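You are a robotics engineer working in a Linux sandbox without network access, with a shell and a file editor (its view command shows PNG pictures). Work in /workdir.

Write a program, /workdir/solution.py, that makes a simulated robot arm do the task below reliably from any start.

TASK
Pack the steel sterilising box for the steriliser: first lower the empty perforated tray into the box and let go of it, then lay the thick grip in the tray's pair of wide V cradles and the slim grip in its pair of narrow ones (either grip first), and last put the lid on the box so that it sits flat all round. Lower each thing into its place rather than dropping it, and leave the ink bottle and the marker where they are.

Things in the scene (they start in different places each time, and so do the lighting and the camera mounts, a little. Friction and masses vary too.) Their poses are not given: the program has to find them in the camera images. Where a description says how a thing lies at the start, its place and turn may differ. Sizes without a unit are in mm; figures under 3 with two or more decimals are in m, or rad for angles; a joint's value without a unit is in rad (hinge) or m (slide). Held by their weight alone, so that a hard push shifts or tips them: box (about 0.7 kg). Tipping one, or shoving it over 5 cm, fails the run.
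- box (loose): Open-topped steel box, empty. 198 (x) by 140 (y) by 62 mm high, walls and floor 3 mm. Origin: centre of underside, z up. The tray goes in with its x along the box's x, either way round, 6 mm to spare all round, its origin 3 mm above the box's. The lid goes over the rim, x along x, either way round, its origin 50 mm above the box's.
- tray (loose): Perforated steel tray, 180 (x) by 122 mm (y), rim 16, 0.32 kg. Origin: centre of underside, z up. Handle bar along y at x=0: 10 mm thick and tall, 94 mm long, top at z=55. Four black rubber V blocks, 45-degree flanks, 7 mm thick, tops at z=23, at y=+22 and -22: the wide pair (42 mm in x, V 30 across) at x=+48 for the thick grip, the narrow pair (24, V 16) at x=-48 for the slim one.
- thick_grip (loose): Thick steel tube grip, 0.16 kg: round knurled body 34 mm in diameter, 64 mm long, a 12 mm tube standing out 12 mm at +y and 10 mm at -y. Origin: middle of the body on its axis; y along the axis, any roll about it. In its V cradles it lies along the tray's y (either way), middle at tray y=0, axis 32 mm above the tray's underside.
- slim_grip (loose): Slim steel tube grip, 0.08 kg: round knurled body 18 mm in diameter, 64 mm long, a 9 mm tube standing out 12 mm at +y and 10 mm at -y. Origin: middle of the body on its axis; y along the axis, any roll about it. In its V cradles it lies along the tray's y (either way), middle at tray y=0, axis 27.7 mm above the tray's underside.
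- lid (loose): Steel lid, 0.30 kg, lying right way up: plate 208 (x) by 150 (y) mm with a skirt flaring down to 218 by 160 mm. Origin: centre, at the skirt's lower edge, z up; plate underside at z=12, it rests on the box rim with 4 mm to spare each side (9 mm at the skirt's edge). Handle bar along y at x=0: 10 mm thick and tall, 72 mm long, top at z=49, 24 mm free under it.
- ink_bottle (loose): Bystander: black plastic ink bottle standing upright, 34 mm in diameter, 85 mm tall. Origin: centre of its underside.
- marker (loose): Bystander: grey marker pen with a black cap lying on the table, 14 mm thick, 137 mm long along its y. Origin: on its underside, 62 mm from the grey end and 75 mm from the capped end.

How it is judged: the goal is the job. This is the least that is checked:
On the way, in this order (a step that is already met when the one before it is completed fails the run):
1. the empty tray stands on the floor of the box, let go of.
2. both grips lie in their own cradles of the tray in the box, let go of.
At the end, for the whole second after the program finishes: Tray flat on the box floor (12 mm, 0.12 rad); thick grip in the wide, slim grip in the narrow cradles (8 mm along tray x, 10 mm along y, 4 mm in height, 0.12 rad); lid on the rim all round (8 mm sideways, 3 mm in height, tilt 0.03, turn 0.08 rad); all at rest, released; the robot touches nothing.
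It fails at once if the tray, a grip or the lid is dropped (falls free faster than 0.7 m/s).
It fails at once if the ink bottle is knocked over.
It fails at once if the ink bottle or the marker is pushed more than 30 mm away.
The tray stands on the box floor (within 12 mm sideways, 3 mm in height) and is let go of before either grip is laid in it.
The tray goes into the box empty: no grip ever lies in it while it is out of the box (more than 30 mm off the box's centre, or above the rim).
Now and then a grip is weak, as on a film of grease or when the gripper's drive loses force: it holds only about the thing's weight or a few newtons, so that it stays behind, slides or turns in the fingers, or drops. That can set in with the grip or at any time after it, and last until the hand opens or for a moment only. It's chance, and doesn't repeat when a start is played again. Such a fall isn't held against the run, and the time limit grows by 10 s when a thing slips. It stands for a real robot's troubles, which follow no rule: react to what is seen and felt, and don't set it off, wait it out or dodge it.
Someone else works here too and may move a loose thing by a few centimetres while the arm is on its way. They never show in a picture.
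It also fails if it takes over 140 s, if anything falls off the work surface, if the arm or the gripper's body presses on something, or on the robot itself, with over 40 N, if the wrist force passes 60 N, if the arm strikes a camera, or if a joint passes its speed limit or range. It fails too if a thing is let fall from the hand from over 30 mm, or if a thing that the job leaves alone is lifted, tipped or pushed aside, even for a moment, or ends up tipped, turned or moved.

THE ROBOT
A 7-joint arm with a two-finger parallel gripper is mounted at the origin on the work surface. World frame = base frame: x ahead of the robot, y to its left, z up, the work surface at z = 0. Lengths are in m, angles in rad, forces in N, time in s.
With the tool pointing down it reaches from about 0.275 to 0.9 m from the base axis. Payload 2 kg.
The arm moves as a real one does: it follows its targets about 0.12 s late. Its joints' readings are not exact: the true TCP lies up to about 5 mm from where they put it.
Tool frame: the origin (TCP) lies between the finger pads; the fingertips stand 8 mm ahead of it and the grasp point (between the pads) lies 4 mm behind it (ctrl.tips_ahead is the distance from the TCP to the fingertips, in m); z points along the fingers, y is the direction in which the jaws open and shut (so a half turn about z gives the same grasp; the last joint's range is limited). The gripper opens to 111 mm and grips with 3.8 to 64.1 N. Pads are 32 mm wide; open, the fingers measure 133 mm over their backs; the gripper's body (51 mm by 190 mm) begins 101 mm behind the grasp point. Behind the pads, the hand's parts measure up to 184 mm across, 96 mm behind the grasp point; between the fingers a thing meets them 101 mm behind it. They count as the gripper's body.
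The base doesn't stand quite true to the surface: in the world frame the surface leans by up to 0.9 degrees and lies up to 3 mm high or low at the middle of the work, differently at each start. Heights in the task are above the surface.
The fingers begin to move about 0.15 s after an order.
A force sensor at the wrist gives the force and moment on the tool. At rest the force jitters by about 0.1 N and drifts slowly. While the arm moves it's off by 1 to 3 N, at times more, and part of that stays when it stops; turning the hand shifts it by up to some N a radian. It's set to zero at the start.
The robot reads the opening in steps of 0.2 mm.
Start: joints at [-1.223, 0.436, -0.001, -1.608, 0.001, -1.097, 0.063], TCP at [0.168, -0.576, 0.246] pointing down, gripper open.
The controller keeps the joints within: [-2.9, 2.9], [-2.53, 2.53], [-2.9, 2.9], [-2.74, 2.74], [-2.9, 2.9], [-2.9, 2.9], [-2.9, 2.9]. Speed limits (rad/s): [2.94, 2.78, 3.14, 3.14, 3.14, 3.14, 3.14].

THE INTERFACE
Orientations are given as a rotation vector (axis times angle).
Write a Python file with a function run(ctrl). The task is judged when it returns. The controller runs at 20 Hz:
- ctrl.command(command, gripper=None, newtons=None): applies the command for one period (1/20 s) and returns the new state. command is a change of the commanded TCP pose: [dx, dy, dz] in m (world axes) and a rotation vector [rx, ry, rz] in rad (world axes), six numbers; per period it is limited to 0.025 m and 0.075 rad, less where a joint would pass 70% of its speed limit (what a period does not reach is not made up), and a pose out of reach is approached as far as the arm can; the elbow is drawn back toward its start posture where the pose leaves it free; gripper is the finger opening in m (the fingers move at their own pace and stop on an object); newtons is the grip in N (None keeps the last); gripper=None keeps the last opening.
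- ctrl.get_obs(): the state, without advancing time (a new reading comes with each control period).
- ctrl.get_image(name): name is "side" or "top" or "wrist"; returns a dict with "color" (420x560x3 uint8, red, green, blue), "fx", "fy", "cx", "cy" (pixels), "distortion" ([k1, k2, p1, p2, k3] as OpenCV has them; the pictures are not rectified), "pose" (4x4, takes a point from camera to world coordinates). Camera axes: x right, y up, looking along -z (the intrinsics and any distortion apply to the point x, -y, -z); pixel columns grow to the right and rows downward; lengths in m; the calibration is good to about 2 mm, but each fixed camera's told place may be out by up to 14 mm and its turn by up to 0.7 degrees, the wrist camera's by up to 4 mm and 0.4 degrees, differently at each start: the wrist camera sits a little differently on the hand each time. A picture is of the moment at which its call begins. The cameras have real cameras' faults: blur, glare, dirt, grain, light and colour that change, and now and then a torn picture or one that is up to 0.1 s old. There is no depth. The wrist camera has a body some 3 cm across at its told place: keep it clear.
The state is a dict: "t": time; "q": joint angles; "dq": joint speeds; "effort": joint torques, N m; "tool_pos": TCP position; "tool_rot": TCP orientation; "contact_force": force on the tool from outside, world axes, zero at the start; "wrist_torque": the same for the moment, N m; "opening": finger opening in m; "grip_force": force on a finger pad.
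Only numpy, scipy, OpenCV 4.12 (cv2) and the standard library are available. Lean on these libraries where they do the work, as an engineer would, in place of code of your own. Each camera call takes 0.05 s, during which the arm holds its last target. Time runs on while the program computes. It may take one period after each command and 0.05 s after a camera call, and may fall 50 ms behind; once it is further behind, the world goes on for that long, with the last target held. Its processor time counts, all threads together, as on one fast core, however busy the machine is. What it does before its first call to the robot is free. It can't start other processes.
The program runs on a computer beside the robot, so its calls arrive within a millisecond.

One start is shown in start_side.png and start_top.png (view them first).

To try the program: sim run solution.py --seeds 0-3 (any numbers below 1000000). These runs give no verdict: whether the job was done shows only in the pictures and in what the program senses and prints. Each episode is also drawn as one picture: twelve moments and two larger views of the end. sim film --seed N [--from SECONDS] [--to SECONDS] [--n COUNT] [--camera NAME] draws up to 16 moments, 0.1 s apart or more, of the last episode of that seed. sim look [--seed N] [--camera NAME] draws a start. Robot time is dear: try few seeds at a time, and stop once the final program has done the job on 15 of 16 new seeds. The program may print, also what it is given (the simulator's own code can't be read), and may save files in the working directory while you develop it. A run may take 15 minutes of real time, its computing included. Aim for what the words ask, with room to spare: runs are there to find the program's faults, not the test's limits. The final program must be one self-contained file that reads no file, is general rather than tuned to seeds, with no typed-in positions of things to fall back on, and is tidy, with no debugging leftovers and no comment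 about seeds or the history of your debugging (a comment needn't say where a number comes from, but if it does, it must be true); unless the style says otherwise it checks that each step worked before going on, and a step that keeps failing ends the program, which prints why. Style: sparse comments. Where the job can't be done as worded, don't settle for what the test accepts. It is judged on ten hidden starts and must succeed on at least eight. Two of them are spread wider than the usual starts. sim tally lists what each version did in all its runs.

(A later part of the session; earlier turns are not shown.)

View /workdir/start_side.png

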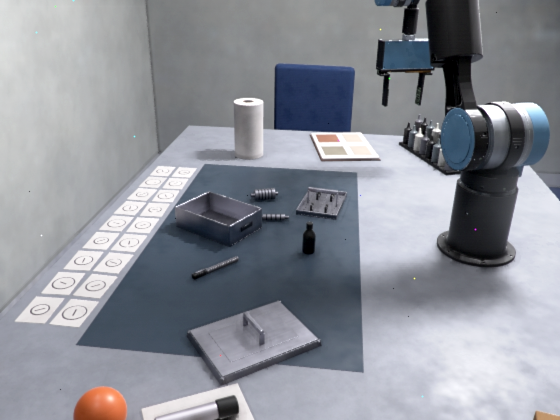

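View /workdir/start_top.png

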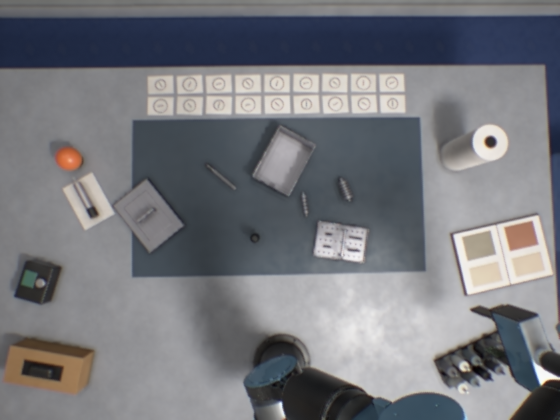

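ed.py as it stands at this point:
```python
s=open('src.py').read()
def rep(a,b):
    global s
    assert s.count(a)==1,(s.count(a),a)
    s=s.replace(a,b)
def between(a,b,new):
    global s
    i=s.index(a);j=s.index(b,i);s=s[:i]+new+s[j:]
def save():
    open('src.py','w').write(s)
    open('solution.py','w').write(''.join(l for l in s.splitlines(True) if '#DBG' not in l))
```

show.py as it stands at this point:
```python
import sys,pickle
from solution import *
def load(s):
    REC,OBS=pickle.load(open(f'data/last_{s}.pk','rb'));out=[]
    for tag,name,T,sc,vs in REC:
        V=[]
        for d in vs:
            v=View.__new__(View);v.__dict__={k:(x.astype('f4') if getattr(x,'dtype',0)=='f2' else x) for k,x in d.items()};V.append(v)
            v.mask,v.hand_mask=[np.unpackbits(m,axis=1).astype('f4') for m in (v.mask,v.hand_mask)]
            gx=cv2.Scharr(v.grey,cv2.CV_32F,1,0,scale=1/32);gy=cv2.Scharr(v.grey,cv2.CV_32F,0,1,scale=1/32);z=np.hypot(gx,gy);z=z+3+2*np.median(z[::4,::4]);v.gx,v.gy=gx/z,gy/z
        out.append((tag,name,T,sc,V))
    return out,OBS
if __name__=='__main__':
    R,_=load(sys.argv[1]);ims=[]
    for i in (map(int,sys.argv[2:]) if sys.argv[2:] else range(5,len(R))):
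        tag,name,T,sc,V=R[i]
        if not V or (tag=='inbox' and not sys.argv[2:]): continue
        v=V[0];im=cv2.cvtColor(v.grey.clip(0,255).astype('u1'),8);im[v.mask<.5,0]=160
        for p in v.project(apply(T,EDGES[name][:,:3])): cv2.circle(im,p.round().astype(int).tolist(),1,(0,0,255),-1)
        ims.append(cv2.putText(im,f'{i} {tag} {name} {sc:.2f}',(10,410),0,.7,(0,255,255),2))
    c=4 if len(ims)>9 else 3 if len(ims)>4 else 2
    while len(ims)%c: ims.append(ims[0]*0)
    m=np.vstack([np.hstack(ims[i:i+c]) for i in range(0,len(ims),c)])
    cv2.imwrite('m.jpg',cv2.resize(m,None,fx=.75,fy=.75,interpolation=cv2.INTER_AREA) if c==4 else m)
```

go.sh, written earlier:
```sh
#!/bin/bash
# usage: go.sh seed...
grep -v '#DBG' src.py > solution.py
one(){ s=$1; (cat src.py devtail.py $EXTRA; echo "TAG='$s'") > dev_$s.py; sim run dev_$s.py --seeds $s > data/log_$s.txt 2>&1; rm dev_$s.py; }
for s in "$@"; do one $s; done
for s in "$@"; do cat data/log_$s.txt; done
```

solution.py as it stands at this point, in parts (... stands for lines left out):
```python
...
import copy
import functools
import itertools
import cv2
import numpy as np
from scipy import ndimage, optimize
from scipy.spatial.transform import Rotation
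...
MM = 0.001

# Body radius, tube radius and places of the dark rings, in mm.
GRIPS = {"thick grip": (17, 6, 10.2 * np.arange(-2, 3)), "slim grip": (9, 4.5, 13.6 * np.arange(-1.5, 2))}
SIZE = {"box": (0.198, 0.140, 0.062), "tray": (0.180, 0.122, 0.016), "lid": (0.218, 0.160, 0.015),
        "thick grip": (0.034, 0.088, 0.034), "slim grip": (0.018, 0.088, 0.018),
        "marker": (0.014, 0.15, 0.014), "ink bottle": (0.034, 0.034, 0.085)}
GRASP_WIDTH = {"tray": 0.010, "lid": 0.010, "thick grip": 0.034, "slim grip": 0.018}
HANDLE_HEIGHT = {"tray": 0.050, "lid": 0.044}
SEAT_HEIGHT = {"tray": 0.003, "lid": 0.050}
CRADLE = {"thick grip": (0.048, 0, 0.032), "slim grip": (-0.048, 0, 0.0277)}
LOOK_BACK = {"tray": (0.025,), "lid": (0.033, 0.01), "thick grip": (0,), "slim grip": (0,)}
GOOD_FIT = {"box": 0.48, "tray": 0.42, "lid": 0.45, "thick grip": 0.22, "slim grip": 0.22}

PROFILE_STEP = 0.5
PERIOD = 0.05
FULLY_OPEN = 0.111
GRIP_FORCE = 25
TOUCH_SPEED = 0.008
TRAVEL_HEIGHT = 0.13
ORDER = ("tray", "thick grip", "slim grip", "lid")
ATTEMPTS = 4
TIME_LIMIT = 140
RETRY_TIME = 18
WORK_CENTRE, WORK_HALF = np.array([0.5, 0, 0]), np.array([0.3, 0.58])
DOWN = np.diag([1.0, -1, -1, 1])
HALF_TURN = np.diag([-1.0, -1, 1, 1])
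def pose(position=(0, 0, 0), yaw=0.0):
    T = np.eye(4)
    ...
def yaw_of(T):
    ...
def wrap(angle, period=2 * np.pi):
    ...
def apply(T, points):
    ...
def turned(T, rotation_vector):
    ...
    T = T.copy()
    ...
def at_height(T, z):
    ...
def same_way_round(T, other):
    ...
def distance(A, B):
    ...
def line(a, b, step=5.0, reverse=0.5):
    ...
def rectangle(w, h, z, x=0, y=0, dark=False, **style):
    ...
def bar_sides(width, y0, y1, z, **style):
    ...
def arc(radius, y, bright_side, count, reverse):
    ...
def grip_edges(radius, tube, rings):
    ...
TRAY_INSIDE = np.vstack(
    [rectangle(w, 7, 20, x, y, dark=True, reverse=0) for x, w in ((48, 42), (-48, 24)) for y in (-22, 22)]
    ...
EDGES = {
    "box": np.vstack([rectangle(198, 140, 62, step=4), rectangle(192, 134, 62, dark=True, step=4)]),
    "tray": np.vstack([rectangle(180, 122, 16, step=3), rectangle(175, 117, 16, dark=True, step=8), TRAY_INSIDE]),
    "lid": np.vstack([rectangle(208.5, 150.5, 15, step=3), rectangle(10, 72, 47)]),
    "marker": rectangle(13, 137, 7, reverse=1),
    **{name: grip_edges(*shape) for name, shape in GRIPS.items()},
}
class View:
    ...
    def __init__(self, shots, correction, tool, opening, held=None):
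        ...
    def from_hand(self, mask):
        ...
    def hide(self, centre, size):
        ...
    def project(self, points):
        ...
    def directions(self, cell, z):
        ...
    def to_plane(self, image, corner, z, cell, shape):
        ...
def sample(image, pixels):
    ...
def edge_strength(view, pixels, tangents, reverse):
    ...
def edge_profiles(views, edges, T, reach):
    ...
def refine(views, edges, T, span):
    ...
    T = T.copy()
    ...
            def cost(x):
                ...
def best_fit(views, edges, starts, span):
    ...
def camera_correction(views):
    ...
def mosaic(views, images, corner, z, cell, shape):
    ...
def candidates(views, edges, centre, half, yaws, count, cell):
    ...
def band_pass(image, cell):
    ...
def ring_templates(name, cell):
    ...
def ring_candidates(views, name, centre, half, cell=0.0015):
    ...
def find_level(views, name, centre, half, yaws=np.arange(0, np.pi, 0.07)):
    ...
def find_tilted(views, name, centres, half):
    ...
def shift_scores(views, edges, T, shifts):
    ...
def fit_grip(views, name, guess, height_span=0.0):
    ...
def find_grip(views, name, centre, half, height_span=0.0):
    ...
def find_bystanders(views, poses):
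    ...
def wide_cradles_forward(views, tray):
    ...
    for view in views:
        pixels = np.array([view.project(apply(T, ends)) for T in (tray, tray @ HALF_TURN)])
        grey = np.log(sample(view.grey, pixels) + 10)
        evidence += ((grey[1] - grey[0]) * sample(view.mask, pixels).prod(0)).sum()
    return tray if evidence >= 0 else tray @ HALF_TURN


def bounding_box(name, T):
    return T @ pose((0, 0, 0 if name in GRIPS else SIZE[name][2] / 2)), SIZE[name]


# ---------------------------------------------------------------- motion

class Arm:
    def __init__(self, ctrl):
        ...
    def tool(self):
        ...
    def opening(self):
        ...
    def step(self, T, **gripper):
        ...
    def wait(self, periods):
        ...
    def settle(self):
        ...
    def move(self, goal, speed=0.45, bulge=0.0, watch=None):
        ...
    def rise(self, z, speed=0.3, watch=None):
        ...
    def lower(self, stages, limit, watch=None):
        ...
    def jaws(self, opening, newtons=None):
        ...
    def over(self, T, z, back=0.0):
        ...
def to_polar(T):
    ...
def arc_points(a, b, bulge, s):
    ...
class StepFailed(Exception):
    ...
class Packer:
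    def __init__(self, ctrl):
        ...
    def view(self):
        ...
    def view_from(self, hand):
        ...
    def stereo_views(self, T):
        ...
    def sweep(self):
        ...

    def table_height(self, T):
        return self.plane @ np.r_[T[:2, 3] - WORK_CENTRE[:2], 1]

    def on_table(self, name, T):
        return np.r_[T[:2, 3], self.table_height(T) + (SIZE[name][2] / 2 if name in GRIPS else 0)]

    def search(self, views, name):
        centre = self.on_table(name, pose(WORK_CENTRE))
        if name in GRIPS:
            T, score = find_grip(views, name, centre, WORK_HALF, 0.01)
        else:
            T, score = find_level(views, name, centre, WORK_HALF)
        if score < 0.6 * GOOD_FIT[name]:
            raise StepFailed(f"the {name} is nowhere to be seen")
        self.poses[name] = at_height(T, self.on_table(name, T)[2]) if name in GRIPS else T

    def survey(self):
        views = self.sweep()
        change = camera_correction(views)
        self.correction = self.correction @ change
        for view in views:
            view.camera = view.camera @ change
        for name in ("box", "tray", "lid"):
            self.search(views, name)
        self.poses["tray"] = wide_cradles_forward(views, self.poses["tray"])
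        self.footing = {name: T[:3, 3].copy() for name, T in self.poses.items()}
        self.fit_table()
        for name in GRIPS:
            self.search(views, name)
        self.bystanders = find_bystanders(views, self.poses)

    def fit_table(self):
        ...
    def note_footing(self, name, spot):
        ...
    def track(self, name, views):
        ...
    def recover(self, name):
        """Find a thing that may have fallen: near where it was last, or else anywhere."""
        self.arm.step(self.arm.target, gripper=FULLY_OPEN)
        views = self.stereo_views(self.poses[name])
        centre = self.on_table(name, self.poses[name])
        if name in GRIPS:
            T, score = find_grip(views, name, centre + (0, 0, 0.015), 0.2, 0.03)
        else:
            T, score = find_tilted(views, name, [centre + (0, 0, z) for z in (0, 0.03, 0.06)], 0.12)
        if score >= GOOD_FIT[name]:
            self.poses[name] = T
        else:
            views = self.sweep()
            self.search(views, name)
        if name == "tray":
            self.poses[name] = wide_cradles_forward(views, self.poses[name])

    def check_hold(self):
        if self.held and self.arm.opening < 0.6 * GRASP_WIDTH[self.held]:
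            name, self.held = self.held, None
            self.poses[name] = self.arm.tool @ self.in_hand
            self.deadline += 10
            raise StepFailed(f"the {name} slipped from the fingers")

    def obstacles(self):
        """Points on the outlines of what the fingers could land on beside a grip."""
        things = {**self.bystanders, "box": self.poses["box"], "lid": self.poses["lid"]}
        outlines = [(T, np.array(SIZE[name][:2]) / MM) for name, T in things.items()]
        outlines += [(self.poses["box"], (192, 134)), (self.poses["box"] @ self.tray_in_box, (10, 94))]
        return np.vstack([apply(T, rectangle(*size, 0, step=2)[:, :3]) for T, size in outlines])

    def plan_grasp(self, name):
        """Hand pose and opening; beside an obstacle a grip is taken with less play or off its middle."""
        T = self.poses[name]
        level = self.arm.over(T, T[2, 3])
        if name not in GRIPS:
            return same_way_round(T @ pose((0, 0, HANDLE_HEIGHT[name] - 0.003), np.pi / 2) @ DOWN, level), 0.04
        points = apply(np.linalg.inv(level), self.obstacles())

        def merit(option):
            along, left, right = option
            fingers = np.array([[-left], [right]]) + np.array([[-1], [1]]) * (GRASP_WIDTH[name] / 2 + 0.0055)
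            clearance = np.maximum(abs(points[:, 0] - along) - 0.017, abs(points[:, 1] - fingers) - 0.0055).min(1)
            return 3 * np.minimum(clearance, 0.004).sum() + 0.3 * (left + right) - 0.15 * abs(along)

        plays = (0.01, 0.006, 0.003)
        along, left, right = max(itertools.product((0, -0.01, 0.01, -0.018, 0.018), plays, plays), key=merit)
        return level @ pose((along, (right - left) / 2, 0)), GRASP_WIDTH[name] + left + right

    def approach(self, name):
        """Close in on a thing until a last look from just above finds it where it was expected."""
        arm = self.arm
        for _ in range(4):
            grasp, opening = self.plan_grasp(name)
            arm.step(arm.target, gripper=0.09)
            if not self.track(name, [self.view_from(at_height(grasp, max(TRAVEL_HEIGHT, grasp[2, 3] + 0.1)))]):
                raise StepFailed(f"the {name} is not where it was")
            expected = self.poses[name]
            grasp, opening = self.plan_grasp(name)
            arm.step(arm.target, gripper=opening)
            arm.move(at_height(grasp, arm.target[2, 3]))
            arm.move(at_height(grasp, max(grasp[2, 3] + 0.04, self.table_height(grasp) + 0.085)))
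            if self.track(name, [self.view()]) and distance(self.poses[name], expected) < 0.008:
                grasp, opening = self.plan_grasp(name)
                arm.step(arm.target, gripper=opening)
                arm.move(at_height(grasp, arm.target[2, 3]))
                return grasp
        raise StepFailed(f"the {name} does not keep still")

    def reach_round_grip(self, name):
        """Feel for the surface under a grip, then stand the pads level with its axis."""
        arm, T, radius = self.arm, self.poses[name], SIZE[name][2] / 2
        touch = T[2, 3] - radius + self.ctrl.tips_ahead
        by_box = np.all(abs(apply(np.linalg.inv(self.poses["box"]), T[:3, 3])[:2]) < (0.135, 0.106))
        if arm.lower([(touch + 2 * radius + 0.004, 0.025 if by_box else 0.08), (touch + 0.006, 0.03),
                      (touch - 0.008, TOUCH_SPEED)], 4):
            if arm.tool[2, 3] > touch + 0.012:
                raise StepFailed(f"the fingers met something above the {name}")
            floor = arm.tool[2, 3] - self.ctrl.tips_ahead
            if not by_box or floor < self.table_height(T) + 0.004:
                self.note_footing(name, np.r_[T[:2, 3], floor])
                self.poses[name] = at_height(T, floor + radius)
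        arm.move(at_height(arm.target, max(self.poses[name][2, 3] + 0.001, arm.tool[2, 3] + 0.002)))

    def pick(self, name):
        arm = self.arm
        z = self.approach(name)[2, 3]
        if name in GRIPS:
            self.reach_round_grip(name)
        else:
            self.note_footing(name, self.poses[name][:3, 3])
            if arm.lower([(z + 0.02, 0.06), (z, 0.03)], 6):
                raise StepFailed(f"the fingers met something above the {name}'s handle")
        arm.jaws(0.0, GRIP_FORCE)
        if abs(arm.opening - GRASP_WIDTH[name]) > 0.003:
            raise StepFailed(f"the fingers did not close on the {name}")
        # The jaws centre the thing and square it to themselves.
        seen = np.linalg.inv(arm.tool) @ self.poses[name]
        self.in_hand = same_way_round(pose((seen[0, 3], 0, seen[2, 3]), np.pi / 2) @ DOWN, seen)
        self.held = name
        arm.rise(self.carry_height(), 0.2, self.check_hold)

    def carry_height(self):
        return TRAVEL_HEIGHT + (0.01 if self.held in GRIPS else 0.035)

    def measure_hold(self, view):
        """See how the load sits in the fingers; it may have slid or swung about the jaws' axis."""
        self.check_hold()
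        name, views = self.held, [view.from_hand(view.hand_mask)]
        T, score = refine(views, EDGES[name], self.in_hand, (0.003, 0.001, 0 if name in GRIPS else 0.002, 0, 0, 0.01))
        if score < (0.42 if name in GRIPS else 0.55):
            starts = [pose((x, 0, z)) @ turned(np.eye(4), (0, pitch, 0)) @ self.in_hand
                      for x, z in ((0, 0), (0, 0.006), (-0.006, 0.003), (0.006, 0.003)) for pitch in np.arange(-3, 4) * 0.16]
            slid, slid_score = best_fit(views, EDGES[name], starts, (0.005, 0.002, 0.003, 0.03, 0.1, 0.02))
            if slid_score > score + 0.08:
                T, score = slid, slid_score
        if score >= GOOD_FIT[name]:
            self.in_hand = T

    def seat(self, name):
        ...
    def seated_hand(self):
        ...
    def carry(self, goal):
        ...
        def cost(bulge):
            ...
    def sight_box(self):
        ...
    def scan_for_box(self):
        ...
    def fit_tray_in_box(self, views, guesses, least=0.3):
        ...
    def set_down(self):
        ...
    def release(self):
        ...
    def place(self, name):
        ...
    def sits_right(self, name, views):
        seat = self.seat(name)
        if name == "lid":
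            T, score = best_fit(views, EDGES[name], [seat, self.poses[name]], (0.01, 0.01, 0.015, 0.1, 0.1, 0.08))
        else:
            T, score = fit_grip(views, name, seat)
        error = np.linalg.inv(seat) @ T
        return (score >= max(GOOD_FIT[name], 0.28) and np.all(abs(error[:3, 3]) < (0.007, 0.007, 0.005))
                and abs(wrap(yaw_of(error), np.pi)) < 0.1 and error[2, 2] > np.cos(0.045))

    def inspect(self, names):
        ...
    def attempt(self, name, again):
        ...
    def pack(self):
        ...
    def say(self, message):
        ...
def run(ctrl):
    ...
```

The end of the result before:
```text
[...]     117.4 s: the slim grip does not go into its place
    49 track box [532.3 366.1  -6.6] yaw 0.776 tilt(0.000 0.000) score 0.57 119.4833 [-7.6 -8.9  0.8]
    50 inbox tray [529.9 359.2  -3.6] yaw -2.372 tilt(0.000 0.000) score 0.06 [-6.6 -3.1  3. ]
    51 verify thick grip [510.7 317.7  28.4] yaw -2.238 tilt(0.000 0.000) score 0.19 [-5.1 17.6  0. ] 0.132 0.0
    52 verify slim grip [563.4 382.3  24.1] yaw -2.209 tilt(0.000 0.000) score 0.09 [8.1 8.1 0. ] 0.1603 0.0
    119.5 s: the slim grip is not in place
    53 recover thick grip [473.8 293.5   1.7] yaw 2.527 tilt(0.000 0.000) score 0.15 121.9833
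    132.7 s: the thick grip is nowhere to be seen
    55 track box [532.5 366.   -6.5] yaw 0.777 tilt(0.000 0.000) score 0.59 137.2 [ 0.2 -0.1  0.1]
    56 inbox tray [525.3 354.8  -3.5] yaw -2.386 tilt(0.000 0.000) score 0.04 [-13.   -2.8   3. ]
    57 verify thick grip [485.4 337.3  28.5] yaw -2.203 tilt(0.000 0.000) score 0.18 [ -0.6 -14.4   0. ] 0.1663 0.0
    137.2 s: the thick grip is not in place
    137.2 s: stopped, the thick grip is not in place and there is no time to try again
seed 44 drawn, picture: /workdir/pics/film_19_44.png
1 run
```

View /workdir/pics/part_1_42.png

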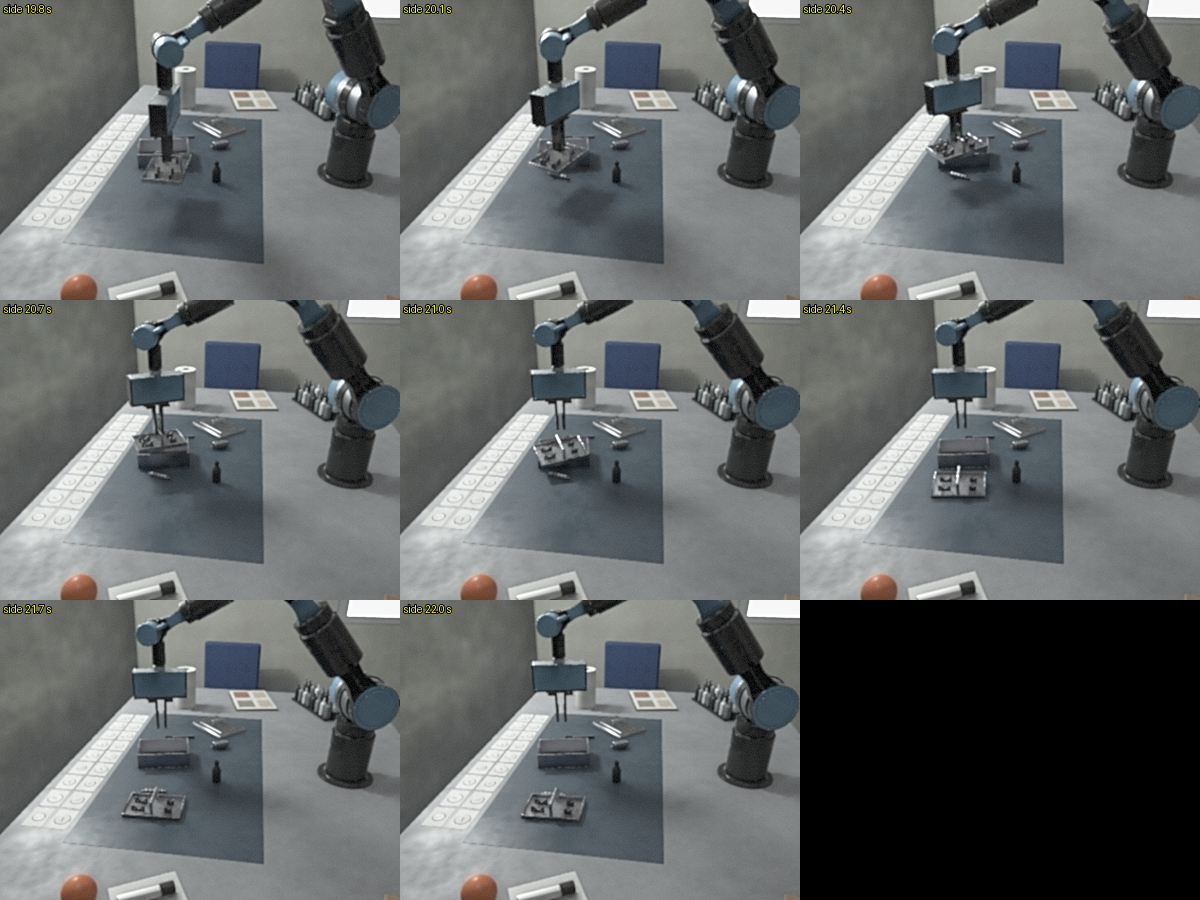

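```bash
cd /workdir; python3 - <<'E'
from ed import *
between('        def merit(option):','        return level @ pose((along','''        def clearance(option):
            along, left, right = option
            across = np.maximum(-points[:, 1] - left, points[:, 1] - right) - GRASP_WIDTH[name] / 2 - 0.011
            return np.maximum(abs(points[:, 0] - along) - 0.017, across).min()

        plays = (0.01, 0.006, 0.003)
        along, left, right = max(itertools.product((0, -0.01, 0.01, -0.02, 0.02), plays, plays),
                                 key=lambda o: 10 * min(clearance(o), 0.004) + o[1] + o[2] - 0.5 * abs(o[0]))
        if clearance((along, left, right)) < -0.014:
            raise StepFailed(f"the {name} lies where the fingers can't get round it")
''')
rep('''    def obstacles(self):
        """Points on the outlines of what the fingers could land on beside a grip."""
        things = {**self.bystanders, "box": self.poses["box"], "lid": self.poses["lid"]}
        outlines = [(T, np.array(SIZE[name][:2]) / MM) for name, T in things.items()]
        outlines += [(self.poses["box"], (192, 134)), (self.poses["box"] @ self.tray_in_box, (10, 94))]
        return np.vstack([apply(T, rectangle(*size, 0, step=2)[:, :3]) for T, size in outlines])

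''','')
rep('''        points = apply(np.linalg.inv(level), self.obstacles())

        def clearance(option):
''','''        to_hand = np.linalg.inv(level)
        handle = outline(to_hand @ self.poses["box"] @ self.tray_in_box, (0.010, 0.094))
        others = {**self.bystanders, "box": self.poses["box"], "lid": self.poses["lid"]}
        obstacles = np.vstack([handle, outline(to_hand @ self.poses["box"], (0.192, 0.134))]
                              + [outline(to_hand @ P, SIZE[other]) for other, P in others.items()])

        def clearance(option, points=obstacles):
''')
rep('''        if clearance((along, left, right)) < -0.014:
            raise StepFailed(f"the {name} lies where the fingers can't get round it")''','''        if clearance((along, left, right), handle) < -0.014 and T[2, 3] < self.table_height(T) + HANDLE_HEIGHT["tray"]:
            raise StepFailed(f"the {name} is caught under the tray's handle")''')
rep('''def bounding_box''','''def outline(T, size):
    return apply(T, rectangle(size[0] / MM, size[1] / MM, 0, step=2)[:, :3])


def bounding_box''')
rep('''    def search(self, views, name):''','''    def search(self, views, name, raised=0.0):''')
rep('find_grip(views, name, centre, WORK_HALF, 0.01)','find_grip(views, name, centre + (0, 0, raised), WORK_HALF, 0.012 + raised)')
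rep('self.poses[name] = at_height(T, self.on_table(name, T)[2]) if name in GRIPS else T','self.poses[name] = T')
rep('''            views = self.sweep()
            self.search(views, name)''','''            views = self.sweep()
            self.search(views, name, raised=0.012)''')
save()
E
cat > inj_tilt.py <<'E'

DROP={}
_sd=Packer.set_down
def set_down(self):
    if self.held in OFF:
        x,y,a=OFF.pop(self.held)
        self.arm.move(at_height(self.seated_hand(),.125)@pose((x,y,0),a)); self.arm.wait(4); DROP[self.held]=9
        for i in range(30): self.arm.wait(1); self.check_hold()
    return _sd(self)
Packer.set_down=set_down
E
echo "OFF={'tray':(-.025,0,0),'lid':(-.03,.005,0)}" > d.py; EXTRA="inj_drop.py inj_tilt.py d.py" ./go.sh 45 | grep -v -E "flip|closed|search"; python3 show.py 45 8 9 10 11
```

View /workdir/m.jpg

```text
seed 45: ran (88.99 s, 6.49 s of it while the program computed)
  peaks (forces smoothed over 0.04 s; joint_speed as a share of its limit): {'wrist_N': 28.88, 'joint_speed': 0.36}
  printed:
    correction [ 0.7 -3.1  0.2]
    5 track tray [404.5 266.8   2.6] yaw 3.133 tilt(0.000 0.000) score 0.75 14.0583 [-0.9  1.5  4.2]
    6 track tray [403.9 266.7   1.8] yaw 3.134 tilt(0.000 0.000) score 0.70 15.5 [-0.5 -0.1 -0.8]
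    7 hold tray [ 0.6  0.1 50.3] yaw -1.569 tilt(0.000 0.000) score 0.58 22.5833 [0.1 0.1 2.6] 0.01 24.9999
    8 track box [ 428.8 -288.1    2.2] yaw 0.361 tilt(0.000 0.000) score 0.51 22.5833 [-0.1  0.2  5.8]
    INJECT drop tray 23.3917
    23.9 s: the tray slipped from the fingers
    9 track box [ 429.2 -288.     1.5] yaw 0.357 tilt(0.000 0.000) score 0.75 25.0417 [ 0.4  0.1 -0.7]
    10 inbox tray [ 427.5 -286.8    4.5] yaw 0.357 tilt(0.000 0.000) score 0.62 [-1.2  1.7  3. ]
    25.0 s: the tray is in place
    11 track thick grip [439.8  82.3  18.6] yaw 0.187 tilt(0.000 0.000) score 0.44 27.0667 [-1.2  0.3  0. ]
    12 track thick grip [439.   82.3  18.6] yaw 0.215 tilt(0.000 0.000) score 0.41 28.35 [-0.8  0.   0. ]
       contact 31.4833 0.0108 [-2.1  1.5 21.3] [-1.9  1.3 21.6]
       touch error 1.3782
    13 hold thick grip [0.2 0.4 2.7] yaw -1.561 tilt(0.000 0.000) score 0.52 35.4333 [0.5 0.4 0. ] 0.0338 24.6654
    14 track box [ 429.5 -287.1    1.5] yaw 0.359 tilt(0.000 0.000) score 0.75 35.4333 [ 0.3  0.9 -0. ]
    15 inbox tray [ 427.4 -285.9    4.5] yaw 0.359 tilt(0.000 0.000) score 0.61 [-1.5  1.8  3. ]
       contact 38.7667 0.041 [1.  0.6 5.3] [0.9 0.3 5.4]
       seat error [ 0.8 -0.6  1.7]
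    16 track box [ 429.2 -288.     1.4] yaw 0.357 tilt(0.000 0.000) score 0.76 41.0667 [-0.3 -0.9 -0.1]
    17 inbox tray [ 426.9 -286.3    4.4] yaw 0.359 tilt(0.000 0.000) score 0.44 [-1.6  2.4  3. ]
    18 verify thick grip [ 471.2 -270.6   36.4] yaw 0.358 tilt(0.000 0.000) score 0.49 [-1.  -0.9  0. ] -0.0008 0.0
    41.1 s: the thick grip is in place
    19 track slim grip [635.1 158.2  10.7] yaw 0.464 tilt(0.000 0.000) score 0.45 43.575 [-2.2  2.2  0. ]
    20 track slim grip [635.1 158.9  10.7] yaw 0.463 tilt(0.000 0.000) score 0.45 44.8583 [0.1 0.7 0. ]
       contact 47.6833 0.0103 [-1.8  0.1  6. ] [-2.1  0.2  6.1]
       touch error 0.5898
    21 hold slim grip [-0.4  0.1  1.4] yaw -1.581 tilt(0.000 0.000) score 0.45 52.2833 [-0.1  0.1  0. ] 0.0175 25.0001
    22 track box [ 429.3 -288.5    0.6] yaw 0.359 tilt(0.000 0.000) score 0.78 52.2833 [ 0.1 -0.6 -0.7]
    23 inbox tray [ 424.8 -285.2    3.6] yaw 0.401 tilt(0.000 0.000) score 0.14 [-3.   4.7  3. ]
       contact 55.5583 0.0352 [1.3 0.7 5.3] [1.2 0.6 5.2]
       seat error [ 0.9 -0.6  2.4]
    24 track box [ 429.2 -288.     1.3] yaw 0.357 tilt(0.000 0.000) score 0.76 57.9083 [-0.1  0.6  0.7]
    25 inbox tray [ 426.6 -286.7    4.3] yaw 0.351 tilt(0.000 0.000) score 0.36 [-2.   2.1  3. ]
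    26 verify slim grip [ 382.9 -303.5   32. ] yaw 0.350 tilt(0.000 0.000) score 0.50 [ 1.2 -0.8  0. ] -0.0011 0.0
    27 verify thick grip [ 470.9 -270.9   36.3] yaw 0.354 tilt(0.000 0.000) score 0.49 [-1.  -0.4  0. ] 0.0026 0.0
    57.9 s: the slim grip is in place
    28 track lid [676.4 -51.7   0.1] yaw 0.800 tilt(0.000 0.000) score 0.72 59.9417 [-0.5  2.9  4.7]
    29 track lid [676.9 -51.8   0.1] yaw 0.804 tilt(0.000 0.000) score 0.66 61.2583 [ 0.4 -0.1 -0. ]
    30 hold lid [ 1.1 -0.2 51.2] yaw -1.573 tilt(-0.034 -0.001) score 0.67 67.5083 [ 1.2 -0.2  9.9] 0.0098 24.9985
    31 track box [ 429.4 -288.1    1.3] yaw 0.357 tilt(0.000 0.000) score 0.53 67.5083 [ 0.2 -0.1  0. ]
    INJECT drop lid 68.6167
    69.2 s: the lid slipped from the fingers
    32 verify lid [ 415.6 -262.9   56.2] yaw 0.350 tilt(-0.056 0.103) score 0.71 [-4.1 28.4  4.8] -0.0071 0.1178
    71.7 s: the lid is not in place
    33 recover lid [ 415.3 -262.9   55.4] yaw 0.352 tilt(-0.054 0.100) score 0.71 73.7167
    34 track lid [ 416.2 -263.    57.1] yaw 0.359 tilt(-0.054 0.100) score 0.64 75.625 [ 0.8 -0.1  1.7]
    35 track lid [ 416.4 -262.5   55.4] yaw 0.361 tilt(-0.054 0.100) score 0.59 76.925 [ 0.3  0.5 -1.8]
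    36 hold lid [-0.9  0.9 41.7] yaw -1.571 tilt(0.000 0.000) score 0.67 81.4333 [-0.6  0.9  0.3] 0.01 24.9929
    37 track box [ 428.8 -288.     1.3] yaw 0.362 tilt(0.000 0.000) score 0.55 81.4333 [-0.6  0.1  0. ]
       contact 84.3583 0.0928 [-0.7  1.   5.2] [-1.1  1.6  5.5]
       seat error [ 0.4 -0.8 -0.4]
    38 verify lid [ 428.8 -290.1   52.4] yaw 0.361 tilt(0.040 0.000) score 0.71 [-0.8 -1.9  1. ] -0.0015 0.0396
    87.6 s: the lid is in place
seed 45 drawn, picture: /workdir/pics/film_20_45.png
1 run
```

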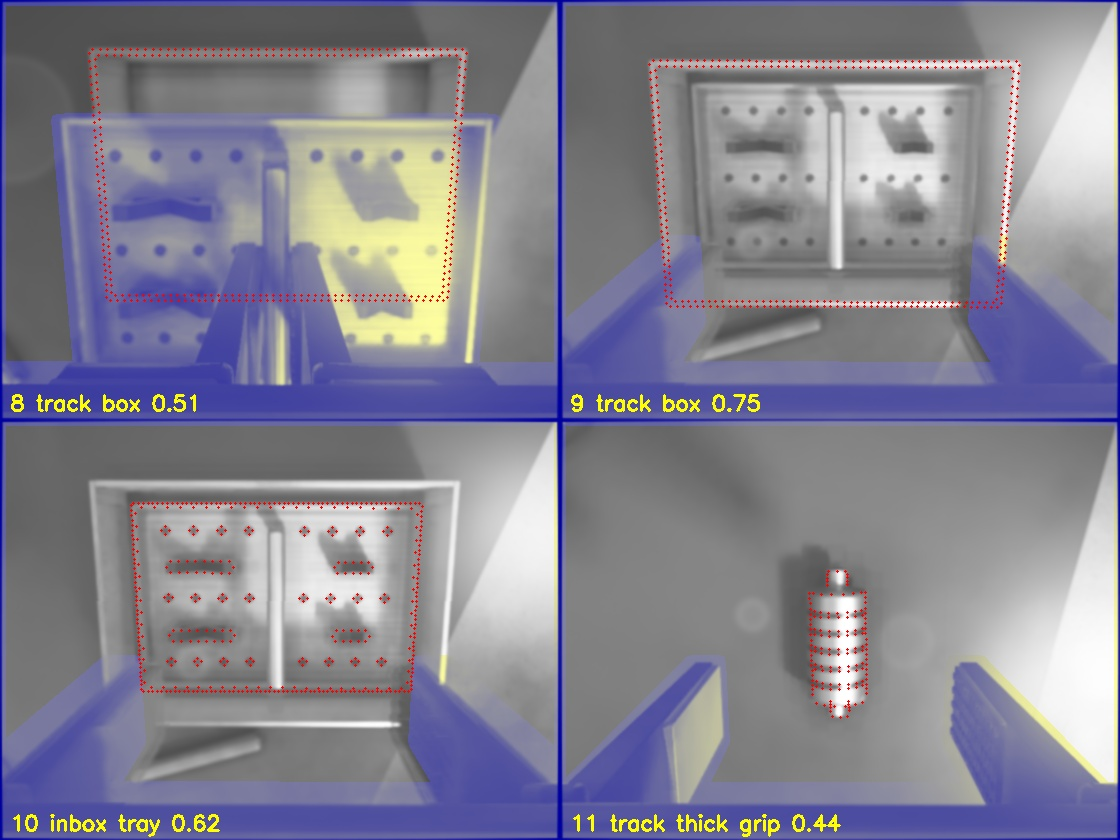

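```bash
cd /workdir; python3 show.py 45 7 29 30 36 32 38; python3 - <<'E'
from show import *
R,O=load(45)
print([(round(o['t'],1),round(o['grip_force'],1),round(o['opening']*1000,1)) for o,c in O[::6] if 63<o['t']<68.5 or 17<o['t']<23])
E
```

View /workdir/m.jpg

```text
[(17.3, 0.0, 40.0), (17.6, 0.0, 22.1), (17.9, 25.0, 10.0), (18.2, 25.0, 10.0), (18.5, 25.0, 10.0), (18.8, 25.0, 10.0), (19.1, 25.0, 10.0), (19.4, 25.0, 10.0), (19.7, 25.0, 10.0), (20.0, 25.0, 10.0), (20.3, 25.0, 10.0), (20.6, 25.0, 10.0), (20.9, 25.0, 10.0), (21.2, 25.0, 10.0), (21.5, 25.0, 10.0), (21.8, 25.0, 10.0), (22.1, 25.0, 10.0), (22.4, 25.0, 10.0), (22.9, 25.0, 10.0), (63.1, 0.0, 40.0), (63.4, 24.0, 10.0), (63.7, 25.0, 10.0), (64.0, 25.0, 9.8), (64.3, 25.0, 9.8), (64.6, 25.0, 9.8), (64.9, 25.0, 9.8), (65.2, 25.0, 9.8), (65.5, 25.0, 9.8), (65.8, 25.0, 9.8), (66.1, 25.0, 9.8), (66.4, 25.0, 9.8), (66.9, 25.0, 9.8), (67.2, 25.0, 9.8), (68.0, 25.0, 9.8), (68.3, 25.0, 9.8)]
```

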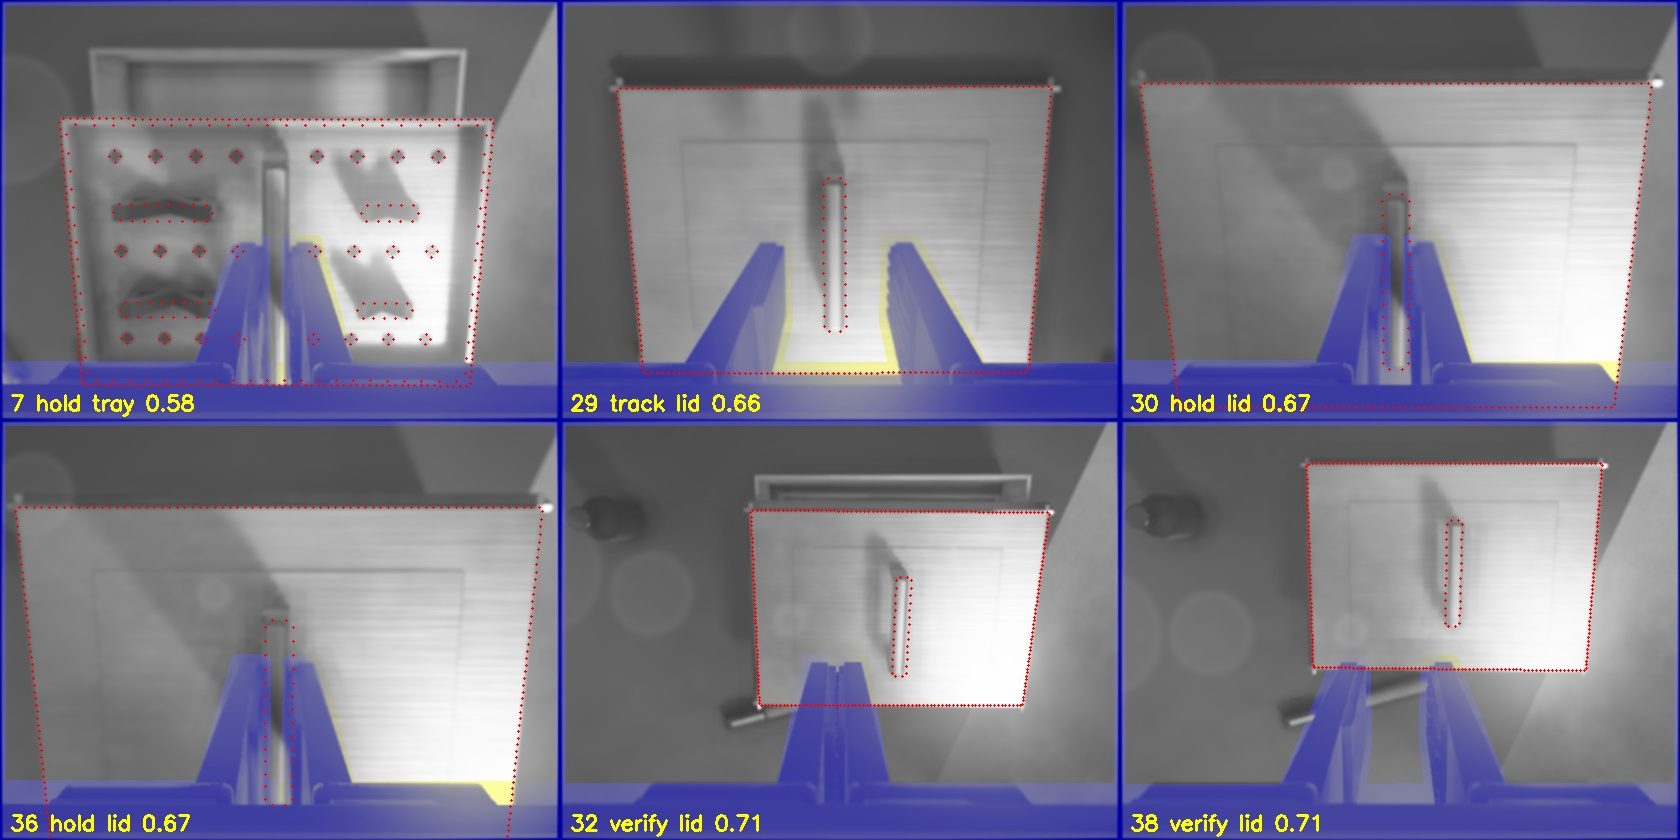

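```bash
cd /workdir; python3 - <<'E'
from ed import *
rep('HANDLE_HEIGHT = {"tray": 0.050, "lid": 0.044}','GRASP_HEIGHT = {"tray": 0.037, "lid": 0.035}')
rep('HANDLE_HEIGHT[name] - 0.003)','GRASP_HEIGHT[name])')
rep('self.table_height(T) + HANDLE_HEIGHT["tray"]','self.table_height(T) + 0.05')
rep('[(z + 0.02, 0.06), (z, 0.03)]','[(z + 0.028, 0.06), (z, 0.03)]')
rep('max(grasp[2, 3] + 0.04, self','max(grasp[2, 3] + 0.05, self')
rep('max(self.poses[name][2, 3] + 0.001, arm.tool[2, 3] + 0.002)','max(self.poses[name][2, 3] - 0.002, arm.tool[2, 3] + 0.001)')
rep('(0.01 if self.held in GRIPS else 0.035)','(0.005 if self.held in GRIPS else 0.03)')
rep('''            starts = [pose((x, 0, z)) @ turned(np.eye(4), (0, pitch, 0)) @ self.in_hand
                      for x, z in ((0, 0), (0, 0.006), (-0.006, 0.003), (0.006, 0.003)) for pitch in np.arange(-3, 4) * 0.16]
''','''            slides = ((0, 0), (-0.007, 0), (0.007, 0)) if name in GRIPS else [(0, k * 0.006) for k in range(-1, 4)]
            starts = [pose((x, 0, z)) @ turned(np.eye(4), (0, pitch, 0)) @ self.in_hand
                      for x, z in slides for pitch in np.arange(-3, 4) * 0.16]
''')
rep('np.cos(0.045)','np.cos(0.05)')
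save()
E
echo "OFF={'tray':(0,.045,0)}" > d.py; EXTRA="inj_drop.py inj_tilt.py d.py" ./go.sh 46 | grep -v -E "flip|closed|search"|head -32
./go.sh 100 101 102 103 104 105 | grep -E "^seed|peaks| s: |error|verify|hold"
```

```text
seed 46: ran (84.67 s, 6.42 s of it while the program computed)
  peaks (forces smoothed over 0.04 s; joint_speed as a share of its limit): {'wrist_N': 12.5, 'joint_speed': 0.36}
  printed:
    correction [1.5 1.1 2.7]
    5 track tray [520.9 301.6  -4.2] yaw -1.644 tilt(0.000 0.000) score 0.72 13.8583 [-1.3 -1.8  6.8]
    6 track tray [520.5 301.5  -4.9] yaw -1.644 tilt(0.000 0.000) score 0.69 15.25 [-0.4 -0.1 -0.8]
    18.3 s: the tray slipped from the fingers
    7 recover tray [522.7 299.7  -3.3] yaw -1.648 tilt(-0.012 0.006) score 0.75 20.9833
    8 track tray [521.1 300.3  -3.9] yaw -1.646 tilt(-0.012 0.006) score 0.73 23.3583 [-1.5  0.6 -0.6]
    9 track tray [520.6 300.3  -4.9] yaw -1.647 tilt(-0.012 0.006) score 0.70 24.75 [-0.5 -0.1 -0.9]
    10 hold tray [-0.3  0.7 36.6] yaw 1.573 tilt(0.000 0.000) score 0.60 31.0 [-0.4  0.7 -0.2] 0.0096 25.0019
    11 track box [ 658.8 -101.6    1.8] yaw 0.125 tilt(0.000 0.000) score 0.53 31.0 [-1.   0.9  8.5]
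    INJECT drop tray 31.8667
    32.4 s: the tray slipped from the fingers
    12 track box [ 658.2 -101.8    0.2] yaw 0.126 tilt(0.000 0.000) score 0.67 33.9167 [-0.5 -0.2 -1.6]
    13 inbox tray [ 654.8 -102.2    3.2] yaw -3.014 tilt(0.000 0.000) score 0.62 [-3.4  0.1  3. ]
    33.9 s: the tray is in place
    14 track thick grip [ 668.  -277.2   18.7] yaw 2.268 tilt(0.000 0.000) score 0.42 35.7917 [-2.4  0.7  0. ]
    15 track thick grip [ 668.1 -276.8   18.7] yaw 2.268 tilt(0.000 0.000) score 0.42 37.225 [0.1 0.4 0. ]
       contact 40.1583 0.0117 [-1.   1.2  6.8] [-0.8  1.3  6.9]
       touch error 2.0263
    16 hold thick grip [ 0.9 -0.7 -1.4] yaw 1.581 tilt(0.000 0.000) score 0.47 43.6083 [ 1.1 -0.7  0. ] 0.0336 24.9961
    17 track box [ 657.  -102.2   -3.5] yaw 0.128 tilt(0.000 0.000) score 0.79 43.6083 [-1.2 -0.4 -3.7]
    18 inbox tray [ 656.2 -101.6   -0.5] yaw -3.013 tilt(0.000 0.000) score 0.59 [-0.7  0.7  3. ]
       contact 46.475 0.0354 [-1.6  0.3  5.8] [-1.6  0.4  5.7]
       seat error [-0.5 -0.6  5.3]
    19 track box [ 658.3 -101.8    0.2] yaw 0.127 tilt(0.000 0.000) score 0.66 48.725 [1.3 0.4 3.7]
    20 inbox tray [ 655.6 -101.9    3.2] yaw -3.011 tilt(0.000 0.000) score 0.45 [-2.7  0.2  3. ]
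    21 verify thick grip [ 609.1 -107.9   35.2] yaw -3.022 tilt(0.000 0.000) score 0.50 [-1.2 -0.1  0. ] -0.0116 0.0
    48.7 s: the thick grip is in place
    22 track slim grip [599.7 102.6   7. ] yaw 2.254 tilt(0.000 0.000) score 0.44 52.0333 [-2.3  0.3  0. ]
    23 track slim grip [599.5 102.    7. ] yaw 2.257 tilt(0.000 0.000) score 0.43 53.3583 [-0.1 -0.6  0. ]
seed 100: ran (85.75 s, 5.15 s of it while the program computed)
  peaks (forces smoothed over 0.04 s; joint_speed as a share of its limit): {'wrist_N': 19.77, 'joint_speed': 0.38}
    7 hold tray [ 0.5 -0.1 37. ] yaw 1.572 tilt(0.000 0.000) score 0.64 21.65 [ 0.1 -0.1  0.3] 0.0096 25.0018
       seat error [-0.  -0.1  0.9]
    27.9 s: the tray is in place
       touch error 1.563
    13 hold thick grip [ 0.5 -0.1 -1.8] yaw -1.571 tilt(0.000 0.000) score 0.58 40.1417 [ 0.6 -0.1  0. ] 0.0336 24.0183
       seat error [ 0.4 -0.4  1.8]
    18 verify thick grip [ 619.4 -313.1   32.5] yaw -0.540 tilt(0.000 0.000) score 0.43 [-1.1  0.3  0. ] 0.028 0.0
    45.8 s: the thick grip is in place
       touch error 2.2041
    21 hold slim grip [0.7 0.5 0.1] yaw -1.569 tilt(0.000 0.000) score 0.56 58.3667 [0.8 0.5 0. ] 0.0177 13.4438
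       seat error [-0.1  0.  -8.6]
    26 verify slim grip [ 540.1 -263.7   28.5] yaw -0.570 tilt(0.000 0.000) score 0.49 [ 0.7 -1.   0. ] 0.0037 0.0
    27 verify thick grip [ 622.5 -313.9   32.8] yaw -0.562 tilt(0.000 0.000) score 0.42 [1.1 1.4 0. ] 0.0112 0.0
    65.2 s: the slim grip is in place
    30 hold lid [-0.5 -0.4 35.4] yaw 1.573 tilt(0.000 0.000) score 0.73 77.925 [-0.5 -0.4  0.3] 0.0098 24.9999
       seat error [ 0.2 -0.2 -0.6]
    32 verify lid [ 581.2 -288.5   48.7] yaw -0.566 tilt(-0.022 0.004) score 0.79 [-1.2  0.9  0.9] 0.0004 0.022
    84.3 s: the lid is in place
seed 100 drawn, picture: /workdir/pics/film_22_100.png
seed 101: ran (78.13 s, 5.43 s of it while the program computed)
  peaks (forces smoothed over 0.04 s; joint_speed as a share of its limit): {'wrist_N': 23.69, 'joint_speed': 0.39}
    7 hold tray [-0.1  0.5 38.1] yaw -1.567 tilt(0.000 0.000) score 0.60 23.0417 [-0.1  0.5  1. ] 0.0098 25.0089
       seat error [-0.  -0.2 -0.4]
    29.1 s: the tray is in place
       touch error 1.8078
    13 hold thick grip [ 1.1 -0.6 -1.8] yaw -1.581 tilt(0.000 0.000) score 0.55 41.2083 [ 0.8 -0.6  0. ] 0.0336 24.7933
       seat error [ 0.3 -0.4  1.5]
    18 verify thick grip [ 502.5 -374.8   33.8] yaw -3.069 tilt(0.000 0.000) score 0.56 [-1.2 -0.1  0. ] -0.028 0.0
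    46.9 s: the thick grip is in place
       touch error 1.2421
    21 hold slim grip [ 0.1  0.1 -0.9] yaw -1.566 tilt(0.000 0.000) score 0.52 55.4667 [-0.3  0.1  0. ] 0.0175 24.9916
       seat error [-0.6 -0.4  5.2]
    26 verify thick grip [ 502.8 -374.9   34. ] yaw -3.068 tilt(0.000 0.000) score 0.57 [-1.2 -0.1  0. ] -0.028 0.0
    27 verify slim grip [ 598.3 -365.1   29.7] yaw -3.041 tilt(0.000 0.000) score 0.46 [-1.3 -0.1  0. ] -0.0009 0.0
    60.8 s: the slim grip is in place
    30 hold lid [-0.4 -0.5 35.3] yaw -1.570 tilt(0.000 0.000) score 0.71 70.55 [-0.9 -0.5  0.5] 0.0098 24.9948
       seat error [ 0.  -0.3 -0.1]
    32 verify lid [ 548.3 -371.    49.6] yaw 0.090 tilt(0.013 0.007) score 0.79 [-0.1 -1.4  0.6] -0.0022 0.0149
    76.7 s: the lid is in place
seed 101 drawn, picture: /workdir/pics/film_23_101.png
seed 102: ran (103.61 s, 7.36 s of it while the program computed)
  peaks (forces smoothed over 0.04 s; joint_speed as a share of its limit): {'wrist_N': 26.41, 'joint_speed': 0.23}; upsets: ['tray was moved 26 mm at 14.8 s']
    7 hold tray [ 0.1  0.2 36.9] yaw -1.571 tilt(0.000 0.000) score 0.56 24.8083 [-0.5  0.2  0.5] 0.0096 25.0013
       seat error [ 0.3  0.2 -1.4]
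    31.3 s: the tray is in place
       touch error 2.3592
    13 hold thick grip [ 1.3 -1.  -1.8] yaw -1.563 tilt(0.000 0.000) score 0.46 40.725 [ 1.1 -1.   0. ] 0.0336 24.9764
       seat error [-0.  -0.3  2. ]
    18 verify thick grip [387.  345.9  34.1] yaw 2.899 tilt(0.000 0.000) score 0.40 [-0.7  0.7  0. ] 0.0058 0.0
    46.2 s: the thick grip is in place
       touch error 1.4747
    21 hold slim grip [-11.8   0.3  -0.6] yaw -1.573 tilt(-0.071 -0.000) score 0.50 57.625 [-11.8   0.3   0.4] 0.0175 24.8497
       seat error [-0.2 -0.2  2.8]
    26 verify slim grip [481.8 334.2  29.9] yaw 2.890 tilt(0.000 0.000) score 0.43 [  0.6 -11.3   0. ] -0.0029 0.0
    27 verify thick grip [386.4 346.4  34.2] yaw 2.853 tilt(0.000 0.000) score 0.40 [0.  0.3 0. ] -0.04 0.0
    63.4 s: the slim grip is not in place
       touch error -3.9164
    74.1 s: the fingers did not close on the slim grip
    33 verify slim grip [480.2 334.7  29.9] yaw 2.892 tilt(0.000 0.000) score 0.50 [  1.6 -11.7   0. ] -0.0012 0.0
    34 verify thick grip [386.6 345.8  34.2] yaw 2.899 tilt(0.000 0.000) score 0.43 [-0.9  0.5  0. ] 0.0059 0.0
    76.4 s: the slim grip is not in place
    87.0 s: the fingers did not close on the slim grip
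    40 verify slim grip [479.2 334.9  29.9] yaw 2.893 tilt(0.000 0.000) score 0.42 [  2.6 -11.7   0. ] -0.0007 0.0
    41 verify thick grip [383.4 346.4  34.2] yaw 2.854 tilt(0.000 0.000) score 0.39 [2.4 0.7 0. ] -0.04 0.0
    89.3 s: the slim grip is not in place
    99.8 s: the fingers did not close on the slim grip
    47 verify slim grip [478.3 335.3  29.9] yaw 2.896 tilt(0.000 0.000) score 0.42 [  3.6 -11.9   0. ] 0.0026 0.0
    48 verify thick grip [382.4 346.4  34.2] yaw 2.854 tilt(0.000 0.000) score 0.40 [3.3 0.9 0. ] -0.04 0.0
    102.0 s: the slim grip is not in place
    102.0 s: stopped, the slim grip is not in place after 4 attempts
seed 102 drawn, picture: /workdir/pics/film_24_102.png
seed 103: ran (82.94 s, 5.14 s of it while the program computed)
  peaks (forces smoothed over 0.04 s; joint_speed as a share of its limit): {'wrist_N': 16.84, 'joint_speed': 0.23}; upsets: ['tray was moved 18 mm at 13.7 s']
    7 hold tray [-0.3  0.1 37.5] yaw 1.574 tilt(0.000 0.000) score 0.56 22.6833 [-0.4  0.1  0.4] 0.0098 25.0007
       seat error [ 0.2 -0.7 -0.6]
    29.2 s: the tray is in place
       touch error 1.3423
    13 hold thick grip [-0.3  0.  -0.5] yaw -1.571 tilt(0.000 0.000) score 0.51 41.1417 [0.4 0.  0. ] 0.0336 24.8744
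       seat error [ 0.3 -1.   2.1]
    18 verify thick grip [ 358.9 -433.3   30. ] yaw -2.748 tilt(0.000 0.000) score 0.53 [-1.5 -0.6  0. ] -0.028 0.0
    46.8 s: the thick grip is in place
       touch error 2.4831
    21 hold slim grip [0.8 0.3 0.3] yaw -1.569 tilt(0.000 0.000) score 0.45 55.6833 [0.8 0.3 0. ] 0.0175 24.9591
       seat error [ 0.4 -0.6  2.2]
    26 verify slim grip [ 444.1 -396.1   25.7] yaw -2.713 tilt(0.000 0.000) score 0.50 [1.5 0.4 0. ] 0.0032 0.0
    27 verify thick grip [ 358.8 -433.4   30. ] yaw -2.744 tilt(0.000 0.000) score 0.53 [-1.5 -0.7  0. ] -0.028 0.0
    61.4 s: the slim grip is in place
    30 hold lid [-1.2 -1.3 36.7] yaw -1.570 tilt(0.000 0.000) score 0.65 75.275 [-0.6 -1.3  1.5] 0.0098 24.9858
       seat error [ 0.1 -0.6 -0.7]
    32 verify lid [ 400.3 -415.7   44.3] yaw 0.404 tilt(-0.022 -0.017) score 0.75 [-2.7 -1.2 -0.7] -0.0056 0.0283
    81.5 s: the lid is in place
seed 103 drawn, picture: /workdir/pics/film_25_103.png
seed 104: ran (101.62 s, 7.88 s of it while the program computed)
  peaks (forces smoothed over 0.04 s; joint_speed as a share of its limit): {'wrist_N': 22.52, 'joint_speed': 0.26}
    7 hold tray [ 0.1  0.2 37.2] yaw 1.572 tilt(0.000 0.000) score 0.62 23.9917 [-0.1  0.2  0.1] 0.0098 25.0013
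       seat error [ 0.2 -0.6 -0.3]
    30.4 s: the tray is in place
       touch error 1.9834
    13 hold thick grip [ 0.5 -0.1 -0.8] yaw -1.581 tilt(0.000 0.000) score 0.54 40.1583 [ 0.6 -0.1  0. ] 0.0338 24.6959
       seat error [ 0.  -0.5  2.7]
    18 verify thick grip [651.  -48.6  32.1] yaw -0.481 tilt(0.000 0.000) score 0.39 [-2.1 -1.6  0. ] -0.0245 0.0
    45.8 s: the thick grip is in place
       touch error 2.2963
    21 hold slim grip [-10.   -0.4  -2.5] yaw 1.569 tilt(-0.081 -0.000) score 0.53 55.5083 [-10.3  -0.4  -3.1] 0.0175 24.9626
       seat error [-0.1 -0.6  9.6]
    26 verify thick grip [650.5 -48.1  32. ] yaw -0.480 tilt(0.000 0.000) score 0.39 [-2.  -1.7  0. ] -0.0292 0.0
    27 verify slim grip [572.5   2.   27.7] yaw -0.452 tilt(0.000 0.000) score 0.39 [2.  9.4 0. ] -0.0004 0.0
    60.9 s: the slim grip is not in place
    71.8 s: the fingers did not close on the slim grip
    33 verify thick grip [652.4 -49.4  32.2] yaw -0.473 tilt(0.000 0.000) score 0.40 [-1.  -1.5  0. ] -0.0197 0.0
    34 verify slim grip [574.9   0.7  27.9] yaw -0.403 tilt(0.000 0.000) score 0.36 [3.4 9.5 0. ] 0.0502 0.0
    74.0 s: the slim grip is not in place
    84.9 s: the fingers did not close on the slim grip
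    40 verify thick grip [654.6 -51.5  32. ] yaw -0.480 tilt(0.000 0.000) score 0.41 [ 1.9 -2.4  0. ] -0.0264 0.0
    41 verify slim grip [577.8  -0.8  27.7] yaw -0.414 tilt(0.000 0.000) score 0.36 [6.6 9.5 0. ] 0.04 0.0
    87.1 s: the slim grip is not in place
    97.9 s: the fingers did not close on the slim grip
    47 verify thick grip [656.6 -53.2  32.1] yaw -0.495 tilt(0.000 0.000) score 0.41 [ 1.  -2.2  0. ] -0.0356 0.0
    48 verify slim grip [578.7  -1.6  27.8] yaw -0.464 tilt(0.000 0.000) score 0.39 [4.2 9.5 0. ] -0.0039 0.0
    100.1 s: the slim grip is not in place
    100.1 s: stopped, the slim grip is not in place after 4 attempts
seed 104 drawn, picture: /workdir/pics/film_26_104.png
seed 105: ran (84.63 s, 5.73 s of it while the program computed)
  peaks (forces smoothed over 0.04 s; joint_speed as a share of its limit): {'wrist_N': 22.82, 'joint_speed': 0.39}; upsets: ['tray was moved 29 mm at 14.0 s']
    7 hold tray [-0.3 -0.1 37.4] yaw -1.568 tilt(0.000 0.000) score 0.56 22.7167 [-0.7 -0.1  0.8] 0.0096 25.0031
       seat error [-0.  -0.1 -0.6]
    28.9 s: the tray is in place
       touch error 1.5541
    13 hold thick grip [ 0.3 -0.1 -0.9] yaw -1.571 tilt(0.000 0.000) score 0.57 41.2833 [ 0.7 -0.1  0. ] 0.0336 24.9993
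       seat error [-0.1 -0.2  1.7]
    18 verify thick grip [414.7 234.5  36.9] yaw -0.013 tilt(0.000 0.000) score 0.51 [-1.2 -0.8  0. ] -0.004 0.0
    47.0 s: the thick grip is in place
       touch error 3.1118
    21 hold slim grip [ 0.8 -0.5  0.1] yaw 1.569 tilt(0.000 0.000) score 0.53 55.8917 [ 0.9 -0.5  0. ] 0.0175 24.9737
    24 hold slim grip [ 2.2 -0.5  0.1] yaw 1.571 tilt(0.000 0.000) score 0.52 58.35 [ 1.4 -0.   0. ] 0.0175 25.0002
    27 hold slim grip [ 2.1 -0.4  0.1] yaw 1.572 tilt(0.000 0.000) score 0.54 60.6833 [-0.1  0.2  0. ] 0.0175 24.9999
       seat error [-0.5 -0.1  4.5]
    32 verify slim grip [322.7 234.3  32.4] yaw 0.019 tilt(0.000 0.000) score 0.40 [ 2.6 -1.8  0. ] 0.028 0.0
    33 verify thick grip [414.7 234.6  36.7] yaw -0.037 tilt(0.000 0.000) score 0.50 [-1.4 -0.6  0. ] -0.028 0.0
    65.9 s: the slim grip is in place
    36 hold lid [-0.3  0.6 35.2] yaw -1.572 tilt(0.000 0.000) score 0.70 76.7583 [-0.6  0.6  0.2] 0.0098 24.9998
       seat error [ 0.3  0.1 -0.2]
    38 verify lid [368.9 236.1  52.5] yaw -0.012 tilt(-0.018 -0.003) score 0.79 [ 0.8 -0.6  0.8] -0.004 0.0186
    83.2 s: the lid is in place
seed 105 drawn, picture: /workdir/pics/film_27_105.png
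```

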